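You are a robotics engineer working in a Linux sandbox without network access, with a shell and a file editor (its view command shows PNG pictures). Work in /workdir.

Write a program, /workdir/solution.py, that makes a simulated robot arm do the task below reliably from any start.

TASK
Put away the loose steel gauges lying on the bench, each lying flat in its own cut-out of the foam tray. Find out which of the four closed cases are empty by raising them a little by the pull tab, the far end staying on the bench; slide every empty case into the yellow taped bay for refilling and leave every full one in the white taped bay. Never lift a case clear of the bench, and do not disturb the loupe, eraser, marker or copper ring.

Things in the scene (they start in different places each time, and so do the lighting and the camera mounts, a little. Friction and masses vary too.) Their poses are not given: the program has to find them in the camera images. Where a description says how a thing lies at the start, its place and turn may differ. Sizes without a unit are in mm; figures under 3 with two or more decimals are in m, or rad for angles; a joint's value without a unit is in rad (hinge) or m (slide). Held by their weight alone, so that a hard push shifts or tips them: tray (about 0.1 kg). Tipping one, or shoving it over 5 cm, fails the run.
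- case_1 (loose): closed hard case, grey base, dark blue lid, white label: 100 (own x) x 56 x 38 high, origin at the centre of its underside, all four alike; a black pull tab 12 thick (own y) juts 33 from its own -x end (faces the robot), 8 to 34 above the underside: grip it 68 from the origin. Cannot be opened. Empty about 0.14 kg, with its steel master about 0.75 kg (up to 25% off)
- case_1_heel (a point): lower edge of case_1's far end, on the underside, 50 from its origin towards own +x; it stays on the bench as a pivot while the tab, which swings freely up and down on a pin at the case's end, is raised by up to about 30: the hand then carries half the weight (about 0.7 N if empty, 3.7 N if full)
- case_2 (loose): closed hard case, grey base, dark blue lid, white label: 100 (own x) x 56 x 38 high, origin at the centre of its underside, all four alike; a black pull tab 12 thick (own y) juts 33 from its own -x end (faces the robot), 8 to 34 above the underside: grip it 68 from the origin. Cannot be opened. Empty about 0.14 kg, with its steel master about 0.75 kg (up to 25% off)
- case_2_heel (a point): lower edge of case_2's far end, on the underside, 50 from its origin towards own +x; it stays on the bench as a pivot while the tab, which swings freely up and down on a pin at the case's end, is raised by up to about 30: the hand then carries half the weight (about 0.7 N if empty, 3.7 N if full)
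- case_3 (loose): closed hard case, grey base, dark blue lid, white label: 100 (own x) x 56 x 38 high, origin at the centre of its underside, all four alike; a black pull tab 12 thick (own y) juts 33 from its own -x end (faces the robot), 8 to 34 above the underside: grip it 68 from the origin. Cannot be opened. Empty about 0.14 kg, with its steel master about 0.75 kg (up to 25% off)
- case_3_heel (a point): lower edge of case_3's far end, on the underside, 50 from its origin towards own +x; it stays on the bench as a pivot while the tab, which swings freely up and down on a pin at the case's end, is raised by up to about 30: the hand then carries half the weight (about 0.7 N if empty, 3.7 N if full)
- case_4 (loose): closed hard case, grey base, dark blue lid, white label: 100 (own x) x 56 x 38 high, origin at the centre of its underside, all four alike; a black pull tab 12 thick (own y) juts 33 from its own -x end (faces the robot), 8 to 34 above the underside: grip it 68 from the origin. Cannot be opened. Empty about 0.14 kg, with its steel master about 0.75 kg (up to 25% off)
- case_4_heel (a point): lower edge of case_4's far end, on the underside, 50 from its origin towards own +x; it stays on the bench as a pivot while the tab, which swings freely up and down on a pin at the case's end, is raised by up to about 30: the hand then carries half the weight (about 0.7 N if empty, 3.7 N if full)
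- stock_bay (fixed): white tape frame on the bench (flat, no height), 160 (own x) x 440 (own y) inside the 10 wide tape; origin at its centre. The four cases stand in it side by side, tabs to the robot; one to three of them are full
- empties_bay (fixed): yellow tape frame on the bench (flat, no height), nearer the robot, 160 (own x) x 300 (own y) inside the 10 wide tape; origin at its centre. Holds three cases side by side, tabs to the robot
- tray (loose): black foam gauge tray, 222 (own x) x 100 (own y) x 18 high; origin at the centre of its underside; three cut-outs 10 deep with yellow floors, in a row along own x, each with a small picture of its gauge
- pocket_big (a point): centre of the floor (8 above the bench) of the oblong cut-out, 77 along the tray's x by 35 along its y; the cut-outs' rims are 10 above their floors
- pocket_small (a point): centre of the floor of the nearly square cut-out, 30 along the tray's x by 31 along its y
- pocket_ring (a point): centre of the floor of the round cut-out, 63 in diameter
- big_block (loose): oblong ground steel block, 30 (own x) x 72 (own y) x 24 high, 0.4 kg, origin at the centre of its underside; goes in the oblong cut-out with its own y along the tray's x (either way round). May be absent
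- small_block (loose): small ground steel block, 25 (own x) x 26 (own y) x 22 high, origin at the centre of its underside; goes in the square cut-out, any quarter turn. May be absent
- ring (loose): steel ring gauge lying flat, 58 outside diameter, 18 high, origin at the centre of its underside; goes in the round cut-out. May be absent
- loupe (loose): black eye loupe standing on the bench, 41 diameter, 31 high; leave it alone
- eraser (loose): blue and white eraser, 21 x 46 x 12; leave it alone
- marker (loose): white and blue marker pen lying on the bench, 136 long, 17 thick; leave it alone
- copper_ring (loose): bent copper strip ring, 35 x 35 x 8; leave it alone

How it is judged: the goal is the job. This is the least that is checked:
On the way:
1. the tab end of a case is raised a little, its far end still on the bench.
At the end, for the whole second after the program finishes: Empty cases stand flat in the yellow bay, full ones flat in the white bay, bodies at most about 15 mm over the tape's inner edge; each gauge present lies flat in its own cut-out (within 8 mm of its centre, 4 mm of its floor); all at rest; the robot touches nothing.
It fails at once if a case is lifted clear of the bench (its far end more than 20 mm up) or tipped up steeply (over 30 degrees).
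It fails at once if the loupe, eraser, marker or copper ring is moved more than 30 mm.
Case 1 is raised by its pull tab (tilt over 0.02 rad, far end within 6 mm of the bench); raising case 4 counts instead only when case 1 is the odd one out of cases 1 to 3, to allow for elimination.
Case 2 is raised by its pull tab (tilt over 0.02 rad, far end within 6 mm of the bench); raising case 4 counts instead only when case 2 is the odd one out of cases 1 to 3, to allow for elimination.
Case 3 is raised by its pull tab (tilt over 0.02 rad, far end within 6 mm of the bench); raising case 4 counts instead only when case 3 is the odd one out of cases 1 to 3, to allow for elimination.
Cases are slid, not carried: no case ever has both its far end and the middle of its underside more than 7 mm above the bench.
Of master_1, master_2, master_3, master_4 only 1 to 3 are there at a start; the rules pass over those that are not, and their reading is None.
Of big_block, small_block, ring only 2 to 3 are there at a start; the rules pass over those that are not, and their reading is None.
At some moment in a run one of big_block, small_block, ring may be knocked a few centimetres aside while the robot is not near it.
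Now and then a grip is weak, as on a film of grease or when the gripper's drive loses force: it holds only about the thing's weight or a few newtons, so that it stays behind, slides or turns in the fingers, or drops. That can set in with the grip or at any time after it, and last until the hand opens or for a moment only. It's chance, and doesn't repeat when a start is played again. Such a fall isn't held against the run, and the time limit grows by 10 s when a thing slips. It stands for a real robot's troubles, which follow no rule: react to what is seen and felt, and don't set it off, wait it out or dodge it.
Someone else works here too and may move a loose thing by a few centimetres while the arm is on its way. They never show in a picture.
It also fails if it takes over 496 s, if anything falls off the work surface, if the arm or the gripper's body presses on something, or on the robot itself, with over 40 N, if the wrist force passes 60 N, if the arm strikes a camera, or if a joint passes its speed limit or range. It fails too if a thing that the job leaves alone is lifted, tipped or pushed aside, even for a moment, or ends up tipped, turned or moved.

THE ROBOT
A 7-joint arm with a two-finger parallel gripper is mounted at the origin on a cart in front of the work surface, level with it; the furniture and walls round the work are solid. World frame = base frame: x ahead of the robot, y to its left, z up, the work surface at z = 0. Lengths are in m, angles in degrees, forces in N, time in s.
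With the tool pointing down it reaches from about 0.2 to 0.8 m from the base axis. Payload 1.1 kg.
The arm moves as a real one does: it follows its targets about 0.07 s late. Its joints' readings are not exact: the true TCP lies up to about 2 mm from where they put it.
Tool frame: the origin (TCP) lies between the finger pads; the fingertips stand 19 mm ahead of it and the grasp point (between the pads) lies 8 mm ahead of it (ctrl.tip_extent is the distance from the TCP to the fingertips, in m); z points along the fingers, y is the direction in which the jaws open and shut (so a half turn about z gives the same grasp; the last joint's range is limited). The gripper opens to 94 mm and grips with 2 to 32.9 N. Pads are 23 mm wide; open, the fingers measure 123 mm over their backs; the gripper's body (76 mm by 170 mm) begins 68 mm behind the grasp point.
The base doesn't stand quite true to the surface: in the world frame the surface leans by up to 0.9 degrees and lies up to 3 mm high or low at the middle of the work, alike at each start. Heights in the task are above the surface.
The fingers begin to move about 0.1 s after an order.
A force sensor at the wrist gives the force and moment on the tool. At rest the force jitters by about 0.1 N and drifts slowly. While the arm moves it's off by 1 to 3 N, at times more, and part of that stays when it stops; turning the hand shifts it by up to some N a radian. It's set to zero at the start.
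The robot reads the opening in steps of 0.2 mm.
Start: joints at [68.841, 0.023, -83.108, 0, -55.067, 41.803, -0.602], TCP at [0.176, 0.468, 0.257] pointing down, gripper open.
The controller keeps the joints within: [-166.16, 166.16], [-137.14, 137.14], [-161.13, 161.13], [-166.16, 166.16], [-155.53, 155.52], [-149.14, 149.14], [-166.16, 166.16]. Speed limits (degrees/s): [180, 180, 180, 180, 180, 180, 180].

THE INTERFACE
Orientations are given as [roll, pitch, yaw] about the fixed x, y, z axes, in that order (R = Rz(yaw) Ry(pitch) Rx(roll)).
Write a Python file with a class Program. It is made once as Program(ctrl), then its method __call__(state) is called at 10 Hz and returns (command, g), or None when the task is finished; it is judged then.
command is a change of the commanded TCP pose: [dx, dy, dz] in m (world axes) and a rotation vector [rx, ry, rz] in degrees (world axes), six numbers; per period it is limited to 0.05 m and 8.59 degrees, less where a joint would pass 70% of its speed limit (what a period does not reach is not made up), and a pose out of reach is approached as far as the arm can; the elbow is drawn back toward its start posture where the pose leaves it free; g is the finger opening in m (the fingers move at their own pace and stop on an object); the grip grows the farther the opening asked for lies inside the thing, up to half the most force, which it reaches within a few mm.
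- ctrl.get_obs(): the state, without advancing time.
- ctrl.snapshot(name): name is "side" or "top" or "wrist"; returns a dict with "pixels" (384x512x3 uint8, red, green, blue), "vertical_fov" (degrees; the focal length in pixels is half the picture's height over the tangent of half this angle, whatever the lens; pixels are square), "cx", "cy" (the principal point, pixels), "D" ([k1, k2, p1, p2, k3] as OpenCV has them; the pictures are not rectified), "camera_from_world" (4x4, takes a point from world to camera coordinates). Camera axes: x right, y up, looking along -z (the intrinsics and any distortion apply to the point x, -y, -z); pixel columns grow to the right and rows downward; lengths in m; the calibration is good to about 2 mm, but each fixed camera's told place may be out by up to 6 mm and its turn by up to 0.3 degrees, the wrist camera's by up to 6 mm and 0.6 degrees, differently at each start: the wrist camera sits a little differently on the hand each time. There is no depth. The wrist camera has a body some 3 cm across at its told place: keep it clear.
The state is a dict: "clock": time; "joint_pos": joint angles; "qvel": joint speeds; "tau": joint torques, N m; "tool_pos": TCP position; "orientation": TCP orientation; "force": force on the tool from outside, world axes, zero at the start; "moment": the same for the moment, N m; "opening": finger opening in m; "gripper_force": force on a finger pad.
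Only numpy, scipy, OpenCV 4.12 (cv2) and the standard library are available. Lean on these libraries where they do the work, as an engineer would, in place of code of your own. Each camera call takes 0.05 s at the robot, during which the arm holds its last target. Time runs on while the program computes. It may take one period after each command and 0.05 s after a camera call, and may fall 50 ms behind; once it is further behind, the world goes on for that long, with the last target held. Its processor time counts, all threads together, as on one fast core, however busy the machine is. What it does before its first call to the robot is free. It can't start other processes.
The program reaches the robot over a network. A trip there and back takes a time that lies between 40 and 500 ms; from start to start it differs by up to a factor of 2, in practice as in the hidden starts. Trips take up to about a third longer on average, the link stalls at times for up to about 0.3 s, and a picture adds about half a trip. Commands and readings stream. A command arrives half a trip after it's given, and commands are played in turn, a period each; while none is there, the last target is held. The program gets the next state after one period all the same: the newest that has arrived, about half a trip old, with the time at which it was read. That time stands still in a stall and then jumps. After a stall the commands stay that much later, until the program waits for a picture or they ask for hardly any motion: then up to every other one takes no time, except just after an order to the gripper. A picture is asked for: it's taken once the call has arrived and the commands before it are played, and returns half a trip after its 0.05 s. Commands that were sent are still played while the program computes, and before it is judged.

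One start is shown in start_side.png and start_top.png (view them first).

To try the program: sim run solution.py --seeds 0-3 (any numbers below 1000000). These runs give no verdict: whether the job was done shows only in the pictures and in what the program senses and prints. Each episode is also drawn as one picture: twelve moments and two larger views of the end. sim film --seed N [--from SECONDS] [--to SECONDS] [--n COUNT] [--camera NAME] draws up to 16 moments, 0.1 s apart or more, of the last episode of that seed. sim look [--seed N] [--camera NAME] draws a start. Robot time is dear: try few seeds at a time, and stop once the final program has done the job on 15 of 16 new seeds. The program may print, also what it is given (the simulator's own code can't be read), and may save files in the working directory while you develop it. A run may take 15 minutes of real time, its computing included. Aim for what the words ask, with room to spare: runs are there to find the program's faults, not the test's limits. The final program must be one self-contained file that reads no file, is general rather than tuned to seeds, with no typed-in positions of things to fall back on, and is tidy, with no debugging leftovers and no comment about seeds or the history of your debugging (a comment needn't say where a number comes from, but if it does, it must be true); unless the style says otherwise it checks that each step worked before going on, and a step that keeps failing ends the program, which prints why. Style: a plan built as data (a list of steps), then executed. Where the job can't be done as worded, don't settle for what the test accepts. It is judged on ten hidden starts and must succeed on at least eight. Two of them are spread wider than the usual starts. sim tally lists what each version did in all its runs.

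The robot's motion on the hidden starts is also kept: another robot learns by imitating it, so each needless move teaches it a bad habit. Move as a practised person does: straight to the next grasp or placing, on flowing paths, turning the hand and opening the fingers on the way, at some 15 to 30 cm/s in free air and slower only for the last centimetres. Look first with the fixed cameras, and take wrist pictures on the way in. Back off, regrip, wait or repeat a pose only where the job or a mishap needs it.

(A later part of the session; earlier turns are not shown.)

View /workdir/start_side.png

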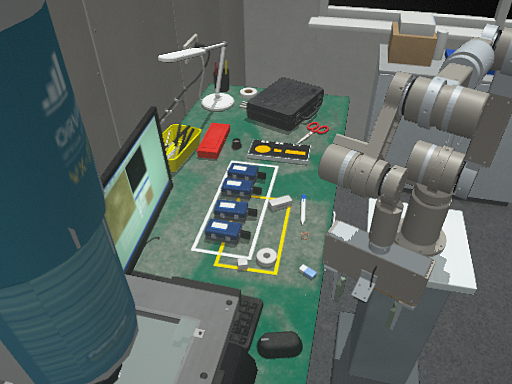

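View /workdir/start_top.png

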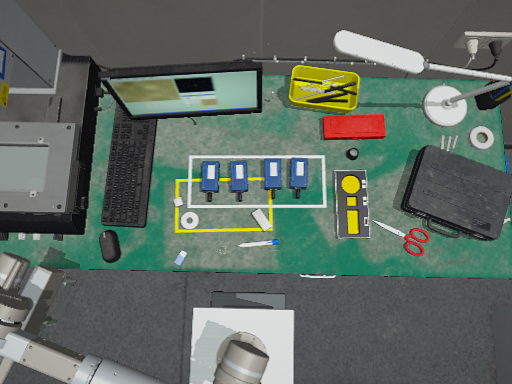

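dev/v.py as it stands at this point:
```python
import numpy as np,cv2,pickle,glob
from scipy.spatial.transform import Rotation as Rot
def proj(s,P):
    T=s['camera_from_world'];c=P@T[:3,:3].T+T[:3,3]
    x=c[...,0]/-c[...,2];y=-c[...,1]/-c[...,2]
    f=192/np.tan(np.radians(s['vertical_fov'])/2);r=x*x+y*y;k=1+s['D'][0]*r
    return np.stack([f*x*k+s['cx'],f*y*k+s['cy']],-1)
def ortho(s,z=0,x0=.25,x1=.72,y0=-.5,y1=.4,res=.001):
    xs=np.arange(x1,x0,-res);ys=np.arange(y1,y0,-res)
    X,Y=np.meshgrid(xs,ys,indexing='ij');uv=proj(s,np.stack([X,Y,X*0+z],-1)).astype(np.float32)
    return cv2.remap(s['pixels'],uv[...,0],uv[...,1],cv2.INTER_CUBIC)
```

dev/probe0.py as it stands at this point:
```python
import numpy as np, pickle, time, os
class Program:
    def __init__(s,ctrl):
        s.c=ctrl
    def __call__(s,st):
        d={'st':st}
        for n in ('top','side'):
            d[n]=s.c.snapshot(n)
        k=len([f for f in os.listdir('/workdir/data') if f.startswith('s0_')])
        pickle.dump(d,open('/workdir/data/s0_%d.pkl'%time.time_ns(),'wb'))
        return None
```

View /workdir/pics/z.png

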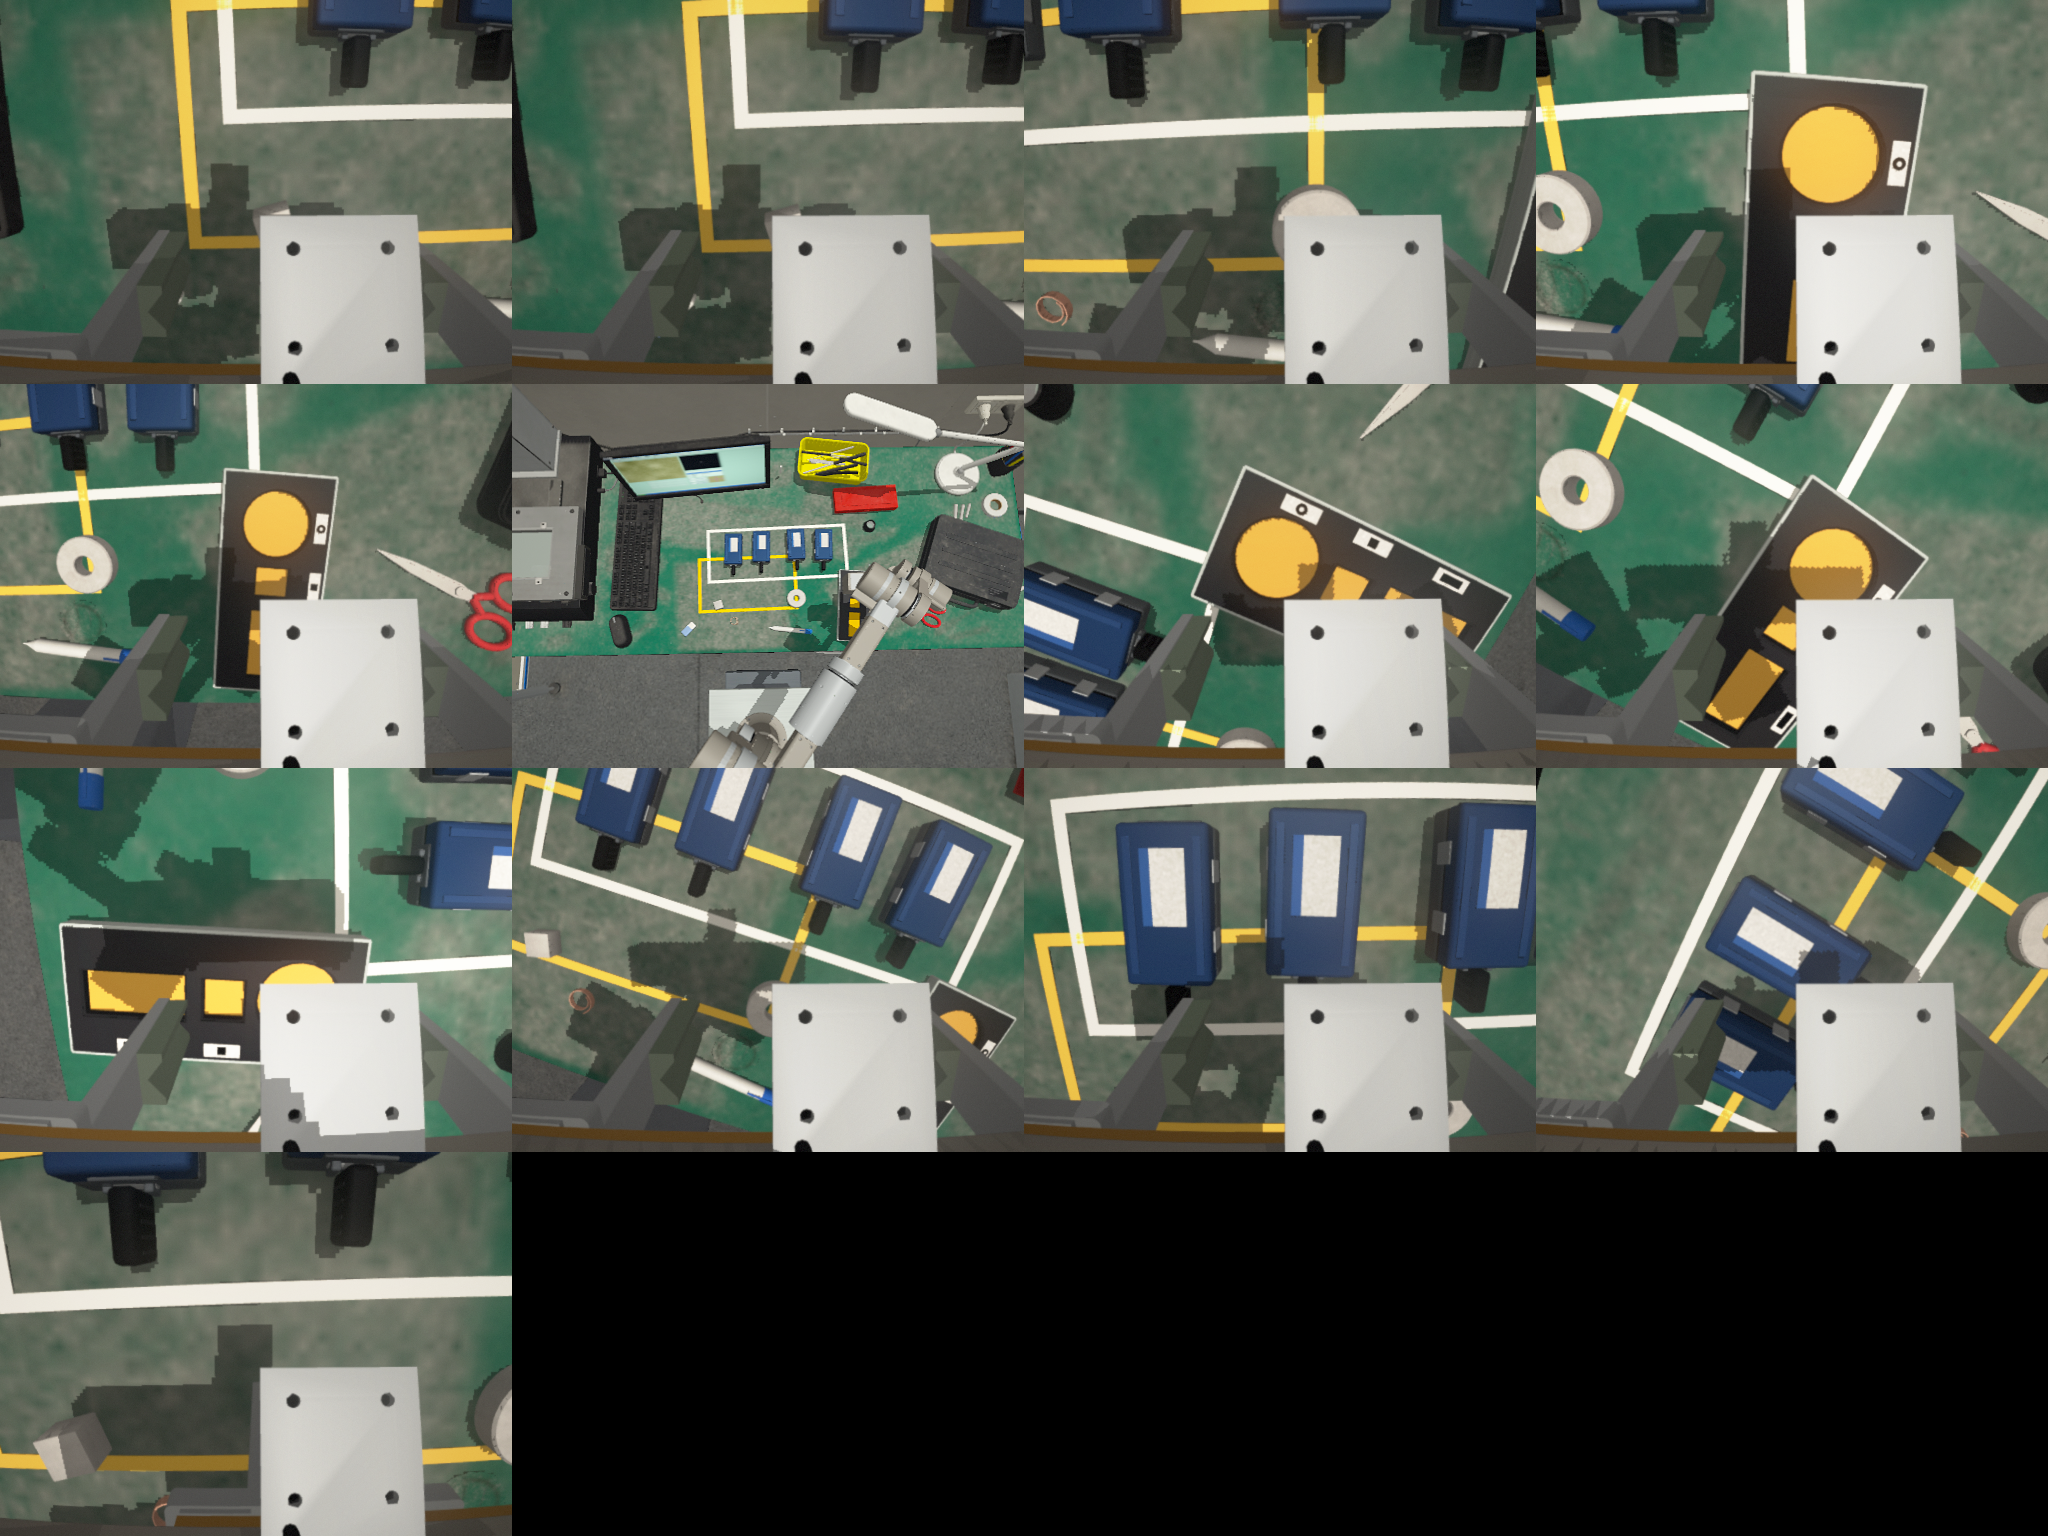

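```bash
cd /workdir; sed -i "s/for n in ('top','side')/for n in ('top','wrist')/; s/s0_%d/s1_%d/" dev/probe0.py; sim run dev/probe0.py --seeds 18-33 | tail -1; cd dev; python3 -c "
from v import *
D=[pickle.load(open(f,'rb')) for f in sorted(glob.glob('../data/s1_*'))]
I=[d['wrist']['pixels'][190:] for d in D]
cv2.imwrite('../pics/z.png',np.vstack([np.hstack(I[i*4:i*4+4]) for i in range(4)])[...,::-1])
I=[cv2.resize(np.clip(d['wrist']['pixels'][210:,60:240]*1.7,0,255).astype('u1'),None,fx=4,fy=4,interpolation=cv2.INTER_CUBIC) for d in D[:6]]
cv2.imwrite('../pics/z2.png',np.vstack([np.hstack(I[i*3:i*3+3]) for i in range(2)])[...,::-1])
O=[ortho(d['top'],x0=.24,x1=.78,y0=-.47,y1=.37,res=.0017) for d in D]
cv2.imwrite('../pics/o0.png',np.vstack([np.hstack(O[i*4:i*4+4]) for i in range(4)])[...,::-1])
"
```

View /workdir/pics/z.png

View /workdir/pics/z2.png

View /workdir/pics/o0.png

```text
16 run
```

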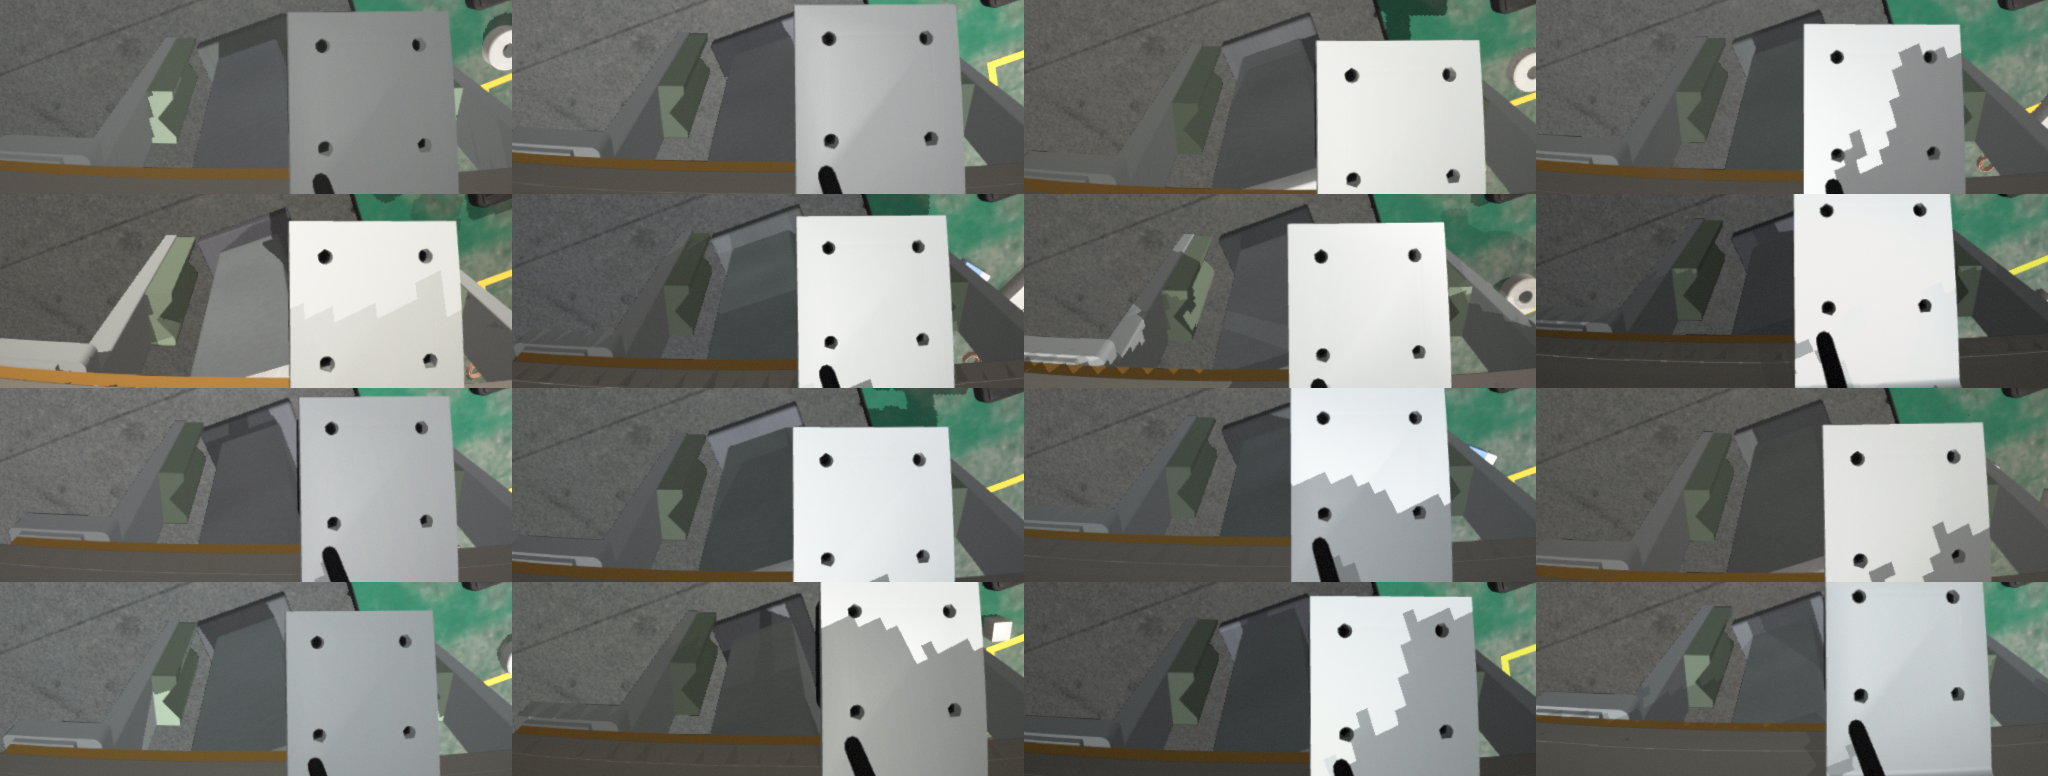

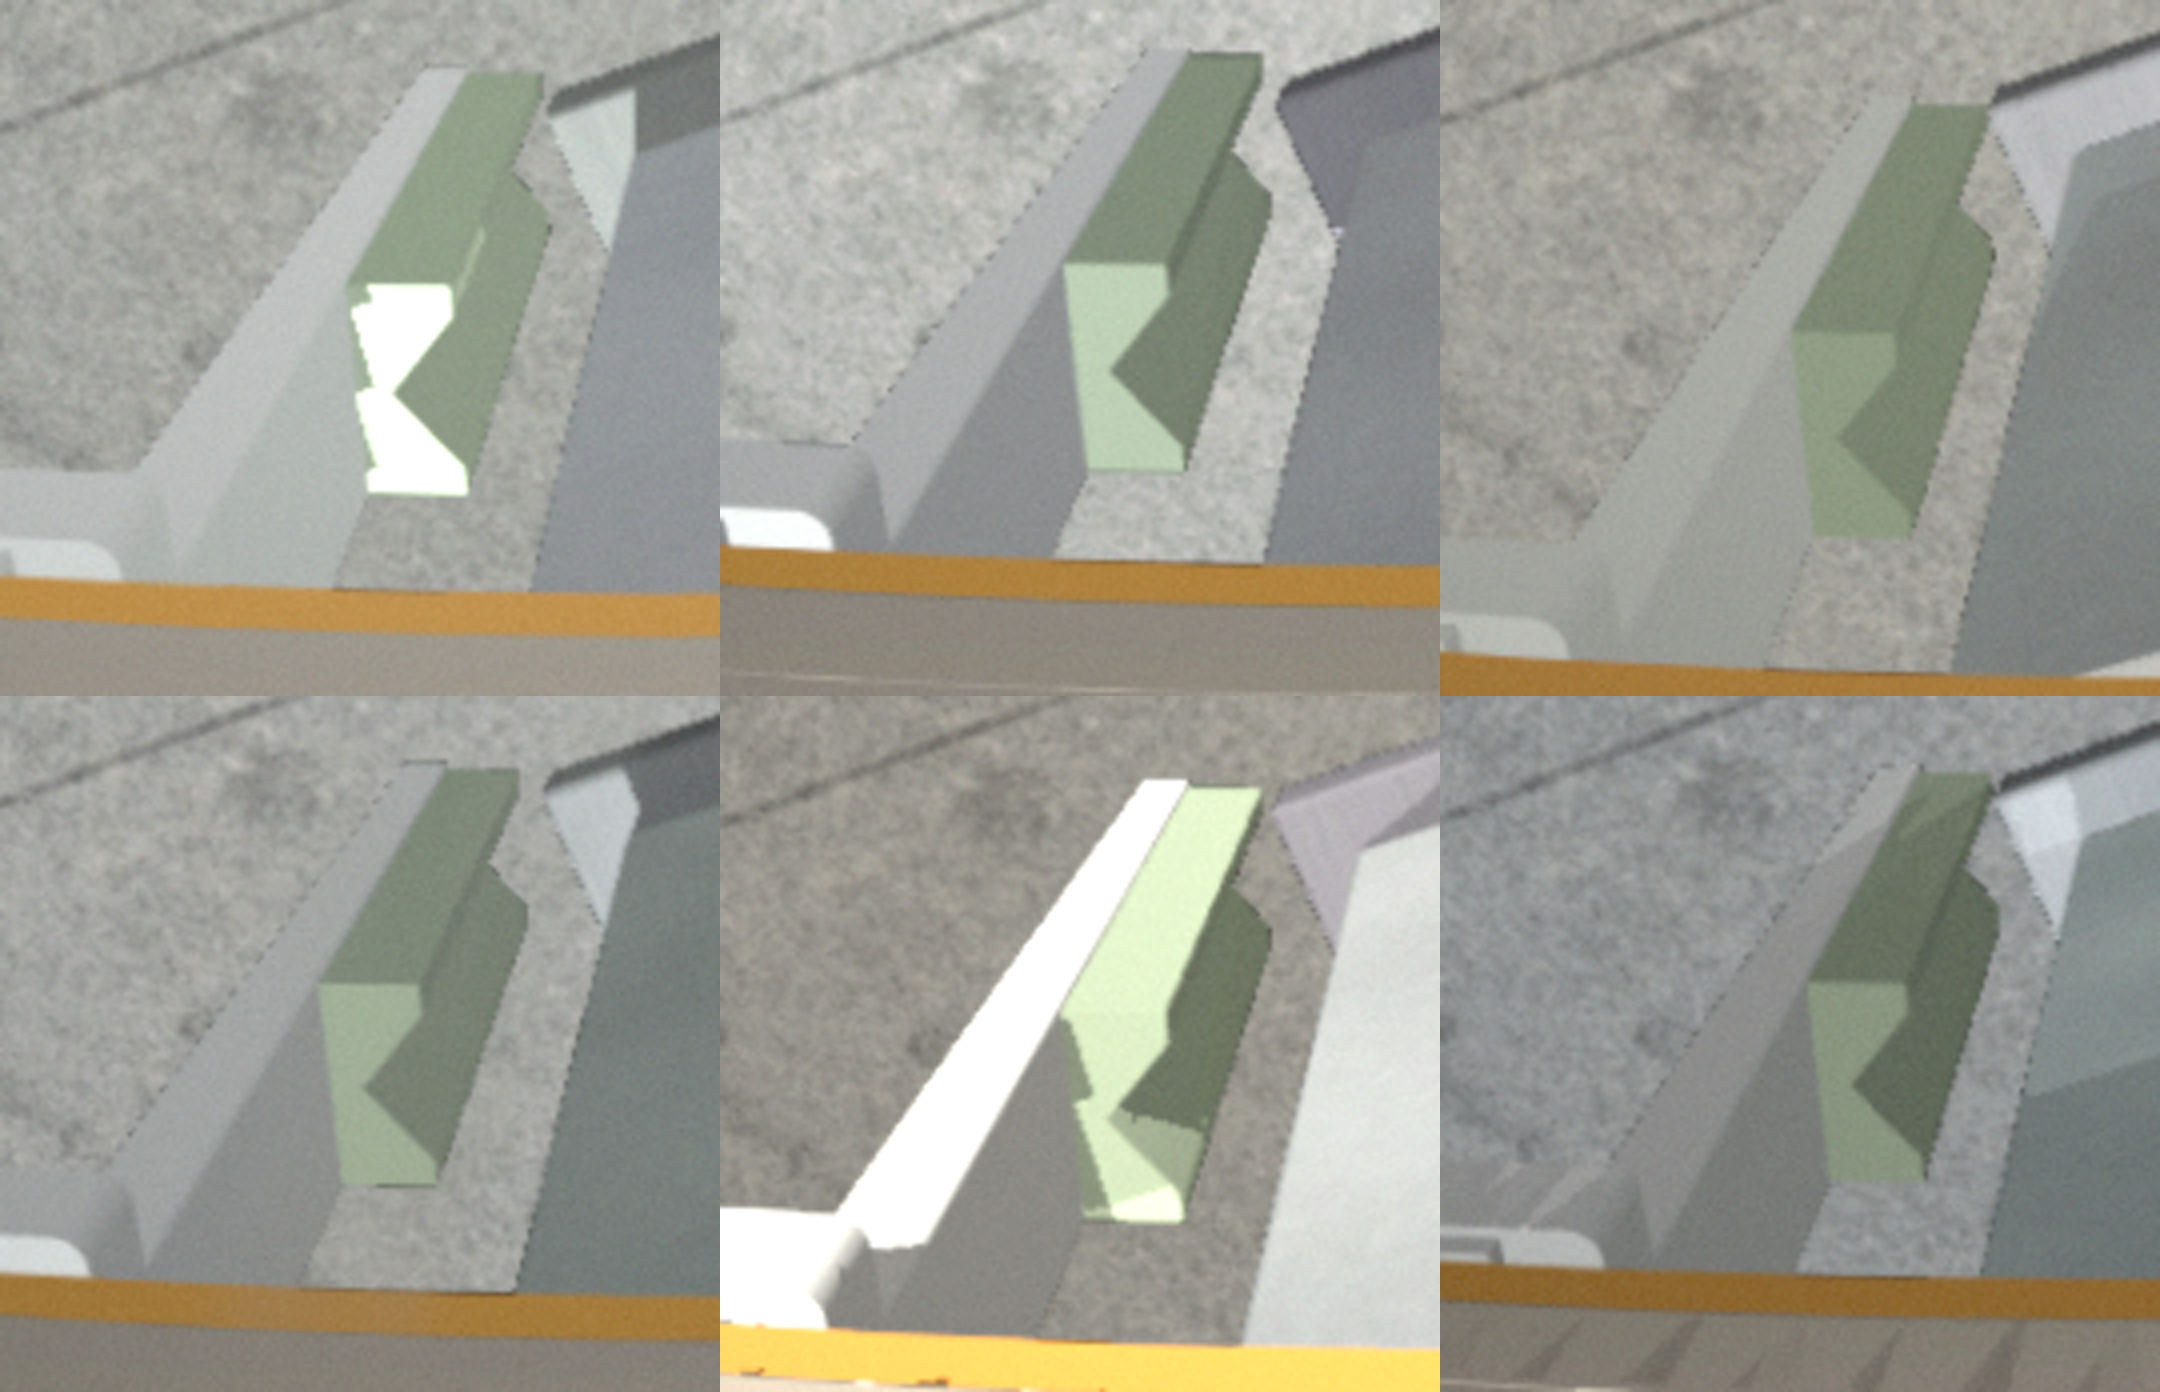

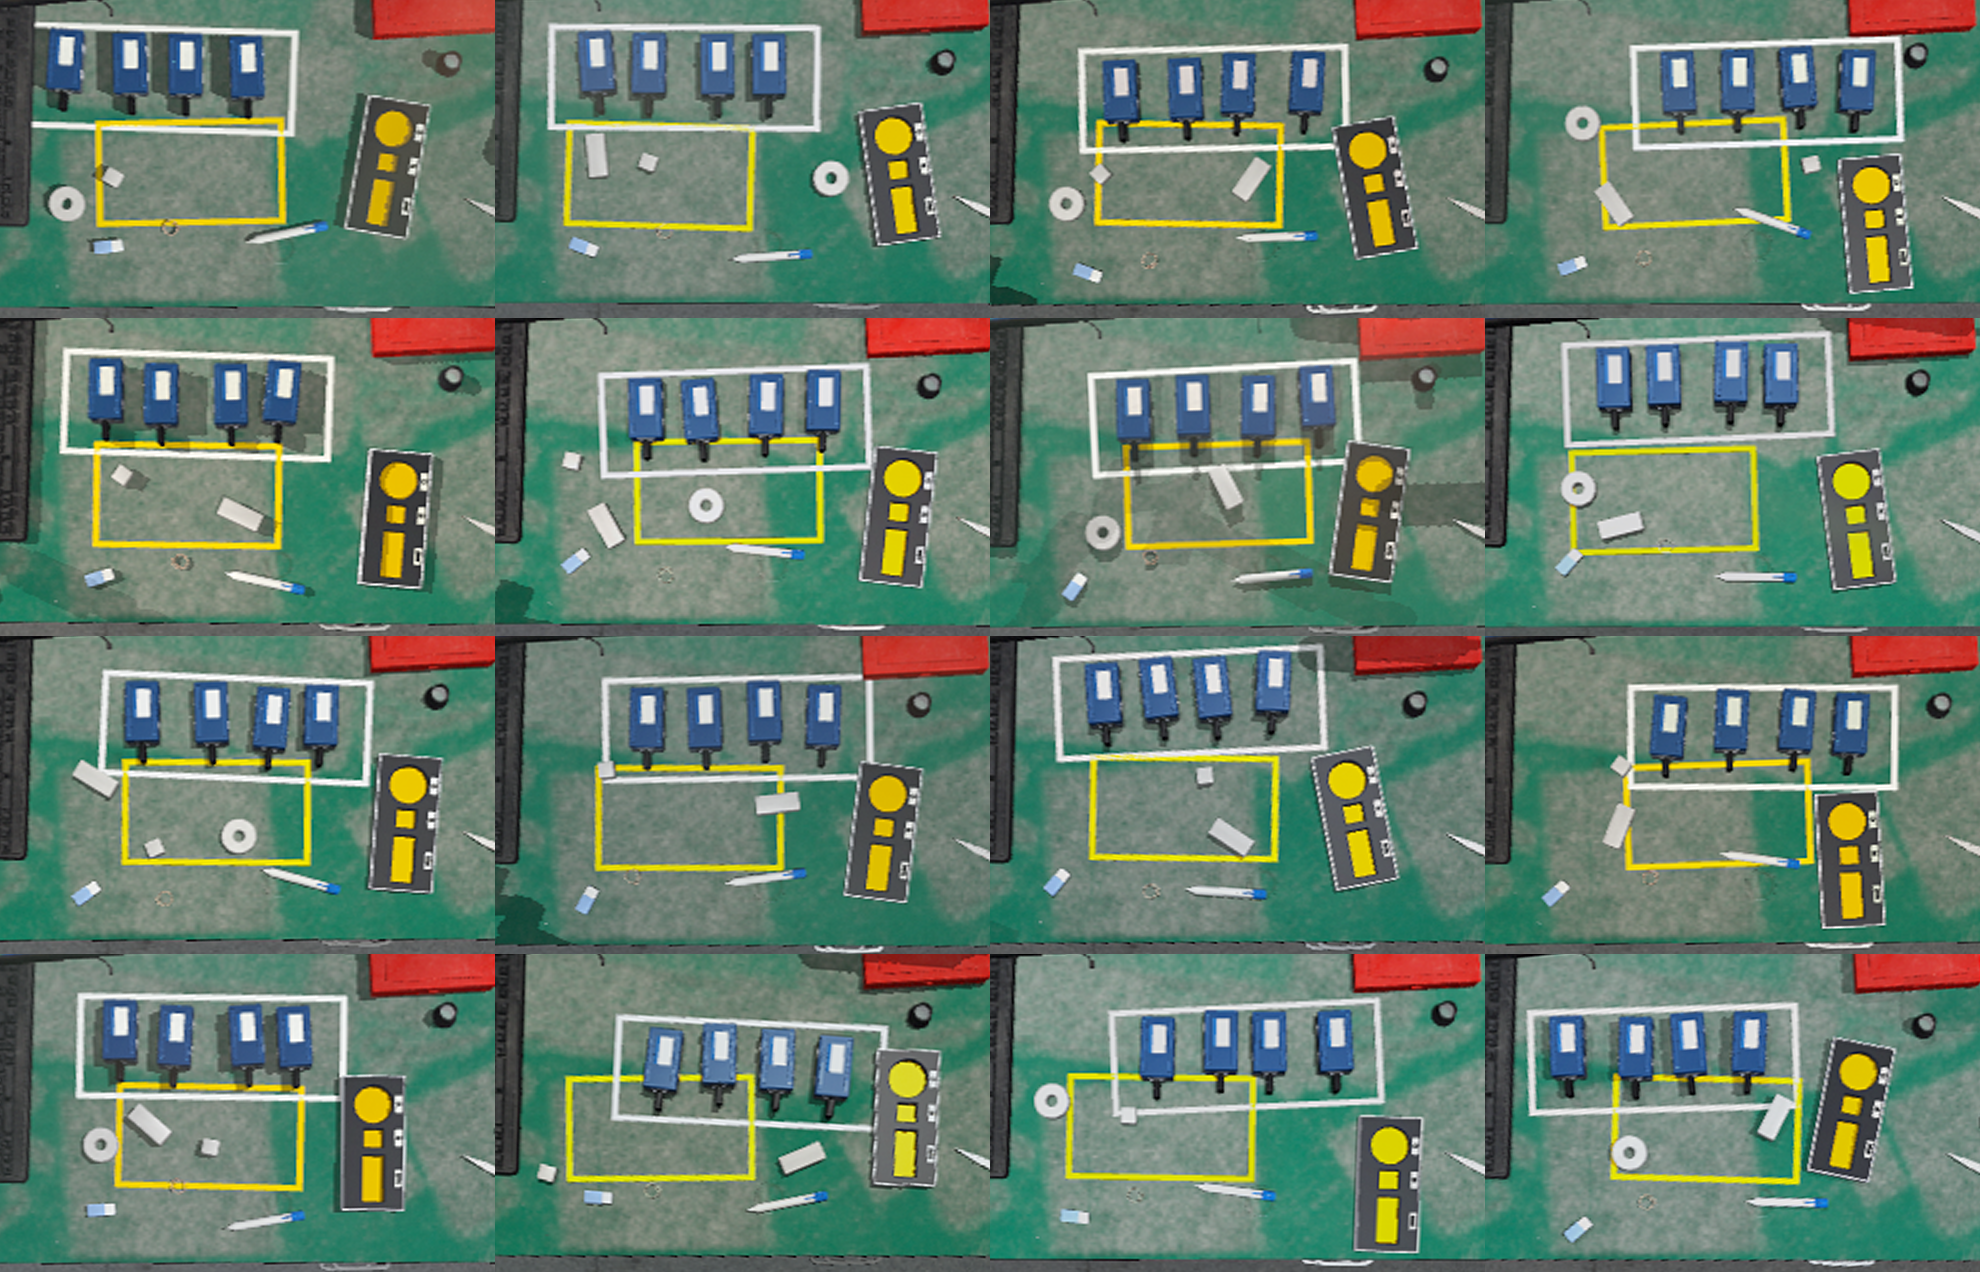

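```bash
cd /workdir/dev; cat > calib.py <<'E'
from v import *
from scipy.optimize import least_squares
np.set_printoptions(precision=2,suppress=True,linewidth=200)
D=[pickle.load(open(f,'rb')) for f in sorted(glob.glob('../data/s1_*'))+sorted(glob.glob('../data/s0_*'))[:2]]
def Tof(st):
    T=np.eye(4);T[:3,:3]=Rot.from_euler('xyz',st['orientation'],degrees=True).as_matrix();T[:3,3]=st['tool_pos'];return T
M=np.array([np.linalg.inv(Tof(d['st']))@np.linalg.inv(d['wrist']['camera_from_world']) for d in D])
M0=np.eye(4);M0[:3,:3]=Rot.from_matrix(M[:,:3,:3]).mean().as_matrix();M0[:3,3]=M[:,:3,3].mean(0)
def cam(s,e):
    T=M0.copy();T[:3,3]+=e[:3]*1e-3;T[:3,:3]=Rot.from_rotvec(np.radians(e[3:])).as_matrix()@M0[:3,:3]
    return dict(s,camera_from_world=np.linalg.inv(T))
def back(s,uv,z):
    f=192/np.tan(np.radians(s['vertical_fov'])/2);K=np.array([[f,0,s['cx']],[0,f,s['cy']],[0,0,1]])
    n=cv2.undistortPoints(np.array(uv,float).reshape(-1,1,2),K,s['D'])[:,0];T=np.linalg.inv(s['camera_from_world'])
    r=np.c_[n[:,0],-n[:,1],-np.ones(len(n))]@T[:3,:3].T
    return T[:3,3]+r*((z-T[2,3])/r[:,2])[:,None]
def holes(im):
    g=im.mean(2).astype('f4');c=cv2.morphologyEx(g,cv2.MORPH_CLOSE,np.ones((21,21)));b=cv2.GaussianBlur(1-g/np.maximum(c,1),(0,0),3)
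    H=np.array([[321,243],[417,242],[323,342],[422,340]]);best=(0,)
    for s in np.arange(.88,1.12,.01):
        h=np.round((H-H.mean(0))*s+H.mean(0)).astype(int);bp=np.pad(b,((0,60),(0,0)))
        S=np.min([bp[v-50:v+50,u-50:u+50] for u,v in h],0);k=np.unravel_index(S.argmax(),S.shape)
        if S.max()>best[0]:best=(S.max(),h+[k[1]-50,k[0]-50])
    return best[1]
def model(q):
    zp,xe,yl,yr,w,yb,zt,zz=q;yi=47.03
    S=[((xe+1.5,yl,zp),(xe+26,yl,zp),(0,1,0),0),((xe+1.5,yr,zp),(xe+26,yr,zp),(0,-1,0),0),((xe,yl-1,zp),(xe,yr+1,zp),(-1,0,0),0),
       ((-w,yb-2,zz),(-w,yi+1,zz),(0,0,1),1),((-w,yb,zt+2),(-w,yb,zz-2),(0,1,0),1),((-w+1,yb,zt),(w-1,yb,zt),(0,1,0),1),((w,yb-1,zt),(w,yi+1,zt),(1,0,0),1),((w,yi,zt+2),(w,yi,zz-3),(0,-1,0),1)]
    P=[];T=[];N=[];C=[]
    for a,b,n,c in S:
        k=20 if np.linalg.norm(np.subtract(a,b))>12 else 8
        P.append(np.linspace(a,b,k));T+=[np.subtract(b,a)/np.linalg.norm(np.subtract(a,b))]*k;N+=[n]*k;C+=[c]*k
    return np.vstack(P)*1e-3,np.array(T),np.array(N),np.array(C)
def meas(s,e,q,R):
    P,T,N,C=model(q);c=cam(s,e);uv=proj(c,P);t=proj(c,P+T*1e-4)-uv;n=np.c_[-t[:,1],t[:,0]];n/=np.linalg.norm(n,axis=1)[:,None]
    n*=np.sign(((proj(c,P+N*1e-4)-uv)*n).sum(1))[:,None]
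    im=cv2.GaussianBlur(s['pixels'].astype('f4'),(0,0),.8);ts=np.arange(-R,R+.01,.25)
    g=(uv[:,None]+n[:,None]*ts[:,None]).astype('f4');pr=cv2.remap(im,g[...,0],g[...,1],cv2.INTER_LINEAR)
    F=np.where(C[:,None]==0,pr.min(2)/60,(pr[...,1]-pr[...,2])/pr.sum(2)*20)
    d=F[:,:-4]-F[:,4:];k=d.argmax(1);pk=d.max(1);W=np.clip(d-.6*pk[:,None],0,None)*(abs(np.arange(d.shape[1])-k[:,None])<8)
    o=(W*ts[2:-2]).sum(1)/(W.sum(1)+1e-9)
    return uv+n*o[:,None],n,(pk>.1)*1.
if __name__=='__main__':
    print(np.round(M0,6).tolist(),M[:,:3,3].std(0)*1e3)
    Hs=np.array([holes(d['wrist']['pixels']) for d in D]);c0=cam(D[0]['wrist'],np.zeros(6));H3=back(c0,Hs.mean(0),-.062);print(H3*1e3)
    E=np.array([np.r_[least_squares(lambda e:(proj(cam(d['wrist'],np.r_[e,0,0,0]),H3)-h).ravel(),np.zeros(3)).x,0,0,0] for d,h in zip(D,Hs)])
    print(back(cam(D[0]['wrist'],E[0]),[[288,203],[448,202]],-.062)*1e3,back(cam(D[0]['wrist'],E[0]),[[176,228],[196,228],[198,266]],.019)*1e3,back(cam(D[0]['wrist'],E[0]),[[147,281],[152,333],[177,333]],-.015)*1e3)
    b=back(cam(D[0]['wrist'],E[0]),[[288,203],[448,202]],-.062)*1e3
    q=np.array([-62,b[0,0],b[0,1],b[1,1],11.5,56,-15,19.])
    for R in (12,8,5,3,3):
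        ms=[meas(d['wrist'],e,q,R) for d,e in zip(D,E)]
        def res(x):
            P=model(x[:8])[0];E=x[8:].reshape(-1,6)
            return np.concatenate([((proj(cam(d['wrist'],e),P)-m[0])*m[1]).sum(1)*m[2] for d,e,m in zip(D,E,ms)]+[(E/[3,3,3,.3,.3,.3]).ravel()*.5])
        r=least_squares(res,np.r_[q,E.ravel()],loss='soft_l1',f_scale=.3,max_nfev=15);q=r.x[:8];E=r.x[8:].reshape(-1,6)
        print(R,q,np.median(abs(r.fun)))
    print(E,E.mean(0),np.linalg.norm(E[:,:3],axis=1),np.linalg.norm(E[:,3:],axis=1))
    print(np.median(r.fun[:-E.size].reshape(len(D),-1),0))
    print(np.mean([back(cam(d['wrist'],e),h,q[0]*1e-3) for d,e,h in zip(D,E,Hs)],0)*1e3)
    pickle.dump((q,E,M0),open('../data/cal.pkl','wb'))
E
time python3 calib.py
```

```text
[[3.5e-05, -0.964339, -0.264669, -0.071383], [-1.0, -0.000119, 0.0003, 0.017015], [-0.000321, 0.264669, -0.964339, -0.133324], [0.0, 0.0, 0.0, 1.0]] [0.01 0.   0.01]
[[-38.87   2.27 -62.  ]
 [-38.91 -20.4  -62.  ]
 [-11.37   0.11 -62.  ]
 [-10.95 -25.85 -62.  ]]
[[-46.83  10.49 -62.  ]
 [-46.96 -26.46 -62.  ]] [[-7.6  55.95 19.  ]
 [-7.64 46.04 19.  ]
 [13.24 46.05 19.  ]] [[  1.62  60.97 -15.  ]
 [ 27.13  61.41 -15.  ]
 [ 26.87  50.55 -15.  ]]
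Traceback (most recent call last):
  File "/workdir/dev/calib.py", line 55, in <module>
    r=least_squares(res,np.r_[q,E.ravel()],loss='soft_l1',f_scale=.3,max_nfev=15);q=r.x[:8];E=r.x[8:].reshape(-1,6)
  File "/workdir/dev/calib.py", line 54, in res
    return np.concatenate([((proj(cam(d['wrist'],e),P)-m[0])*m[1]).sum(1)*m[2] for d,e,m in zip(D,E,ms)]+[(E/[3,3,3,.3,.3,.3]).ravel()*.5])
                             ~~~~~~~~~~~~~~~~~~~~~~~~~^~~~~
ValueError: operands could not be broadcast together with shapes (124,2) (136,2) 

real	0m1.913s
user	0m2.387s
sys	0m0.279s
```

```bash
cd /workdir/dev; python3 - <<'E'
s=open('calib.py').read()
s=s.replace("zp,xe,yl,yr,w,yb,zt,zz=q;yi=47.03","zp,xe,yl,yr,w,yb,zt,zz,sl,w2=q;yi=47.03")
s=s.replace("((xe+1.5,yl,zp),(xe+26,yl,zp),(0,1,0),0),((xe+1.5,yr,zp),(xe+26,yr,zp),(0,-1,0),0)","((xe+1.5,yl,zp-1.5*sl),(xe+22,yl,zp-22*sl),(0,1,0),0),((xe+1.5,yr,zp-1.5*sl),(xe+22,yr,zp-22*sl),(0,-1,0),0)")
s=s.replace("((-w+1,yb,zt),(w-1,yb,zt),(0,1,0),1),((w,yb-1,zt),(w,yi+1,zt),(1,0,0),1),((w,yi,zt+2),(w,yi,zz-3)","((-w+1,yb,zt),(w2-1,yb,zt),(0,1,0),1),((w2,yb-1,zt),(w2,yi+1,zt),(1,0,0),1),((w2,yi,zt+2),(w2,yi,zz-3)")
s=s.replace("k=20 if np.linalg.norm(np.subtract(a,b))>12 else 8","k=12")
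s=s.replace("11.5,56,-15,19.])","7.6,56,-27.5,19.,.55,15])").replace("x[:8]","x[:10]").replace("x[8:]","x[10:]")
open('calib.py','w').write(s)
E
time python3 calib.py
```

```text
[[3.5e-05, -0.964339, -0.264669, -0.071383], [-1.0, -0.000119, 0.0003, 0.017015], [-0.000321, 0.264669, -0.964339, -0.133324], [0.0, 0.0, 0.0, 1.0]] [0.01 0.   0.01]
[[-38.87   2.27 -62.  ]
 [-38.91 -20.4  -62.  ]
 [-11.37   0.11 -62.  ]
 [-10.95 -25.85 -62.  ]]
[[-46.83  10.49 -62.  ]
 [-46.96 -26.46 -62.  ]] [[-7.6  55.95 19.  ]
 [-7.64 46.04 19.  ]
 [13.24 46.05 19.  ]] [[  1.62  60.97 -15.  ]
 [ 27.13  61.41 -15.  ]
 [ 26.87  50.55 -15.  ]]
12 [-62.36 -47.23  10.55 -26.02   7.66  55.96 -28.87  20.78   0.45  14.92] 0.2938710013692081
8 [-64.61 -47.87  10.72 -24.78   6.98  56.11 -28.59  22.13   0.45  15.36] 0.16613488599454757
5 [-76.62 -51.84  11.54 -17.74   5.54  56.39 -25.77  26.7    0.45  17.18] 0.1036353452218429
3 [-78.29 -52.43  12.05 -16.37   6.38  56.27 -27.05  24.8    0.44  16.06] 0.10759653172579782
3 [-78.33 -52.45  12.06 -16.34   6.4   56.27 -27.08  24.75   0.44  16.03] 0.10933639416089566
[[ 2.04  1.07  1.43  0.25 -0.31  0.33]
 [ 2.91 -0.14  0.87 -0.25  0.03  0.17]
 [-2.5   1.82  3.46 -0.02 -0.05 -0.2 ]
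 [-1.3  -2.06 -0.3   0.    0.34 -0.39]
 [ 0.16  0.93  4.14 -0.03 -0.16  0.12]
 [-1.55  0.76 -2.63 -0.15  0.09  0.19]
 [-2.01 -2.74  0.01  0.24  0.11  0.11]
 [ 5.67 -3.78 -2.73  0.25  0.03  0.14]
 [ 1.01  3.13 -2.8  -0.39  0.09  0.16]
 [-3.15  0.48  0.56  0.28 -0.3  -0.35]
 [ 2.77 -2.54 -2.61 -0.18  0.41 -0.03]
 [-2.53  0.87  2.32  0.17  0.09  0.53]
 [-3.34  1.66 -2.79  0.43  0.33  0.07]
 [ 4.56  4.29 -0.29 -0.53 -0.14 -0.34]
 [ 1.86  1.12  1.84  0.27 -0.19 -0.53]
 [ 6.39  1.83 -1.51  0.25  0.12 -0.4 ]
 [-0.94 -3.58 -0.09  0.12 -0.25  0.19]
 [-2.11  3.31  1.07  0.46 -0.04  0.35]] [ 0.44  0.36 -0.    0.07  0.01  0.01] [2.71 3.04 4.64 2.45 4.24 3.15 3.4  7.34 4.32 3.24 4.58 3.54 4.66 6.27 2.85 6.81 3.71 4.07] [0.52 0.3  0.2  0.51 0.2  0.26 0.29 0.29 0.43 0.54 0.45 0.56 0.55 0.64 0.63 0.49 0.34 0.58]
[ 0.04  0.01 -0.05 -0.09 -0.04 -0.01 -0.05 -0.07 -0.02  0.03  0.04  0.15 -0.05  0.01 -0.02  0.05 -0.    0.03 -0.01 -0.02 -0.04 -0.03  0.    0.    0.02 -0.06  0.03  0.11  0.05 -0.03 -0.03 -0.03  0.01
 -0.06 -0.01  0.05 -0.06 -0.05 -0.05 -0.    0.01 -0.03 -0.    0.02  0.03  0.01  0.01 -0.   -0.06  0.02 -0.01  0.04  0.04  0.01 -0.07  0.01  0.06 -0.03 -0.01  0.02  0.04 -0.04  0.06  0.03 -0.    0.02
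 -0.06 -0.   -0.01  0.02 -0.04 -0.03  0.09  0.07  0.08  0.06 -0.    0.04  0.01  0.02 -0.02 -0.01 -0.04 -0.05 -0.25 -0.04 -0.03  0.08  0.07  0.06 -0.01  0.05  0.03  0.08  0.03  0.02]
[[-45.87   5.97 -78.33]
 [-45.88 -11.52 -78.33]
 [-24.65   4.3  -78.33]
 [-24.28 -15.73 -78.33]]

real	0m10.439s
user	0m23.941s
sys	0m0.234s
```

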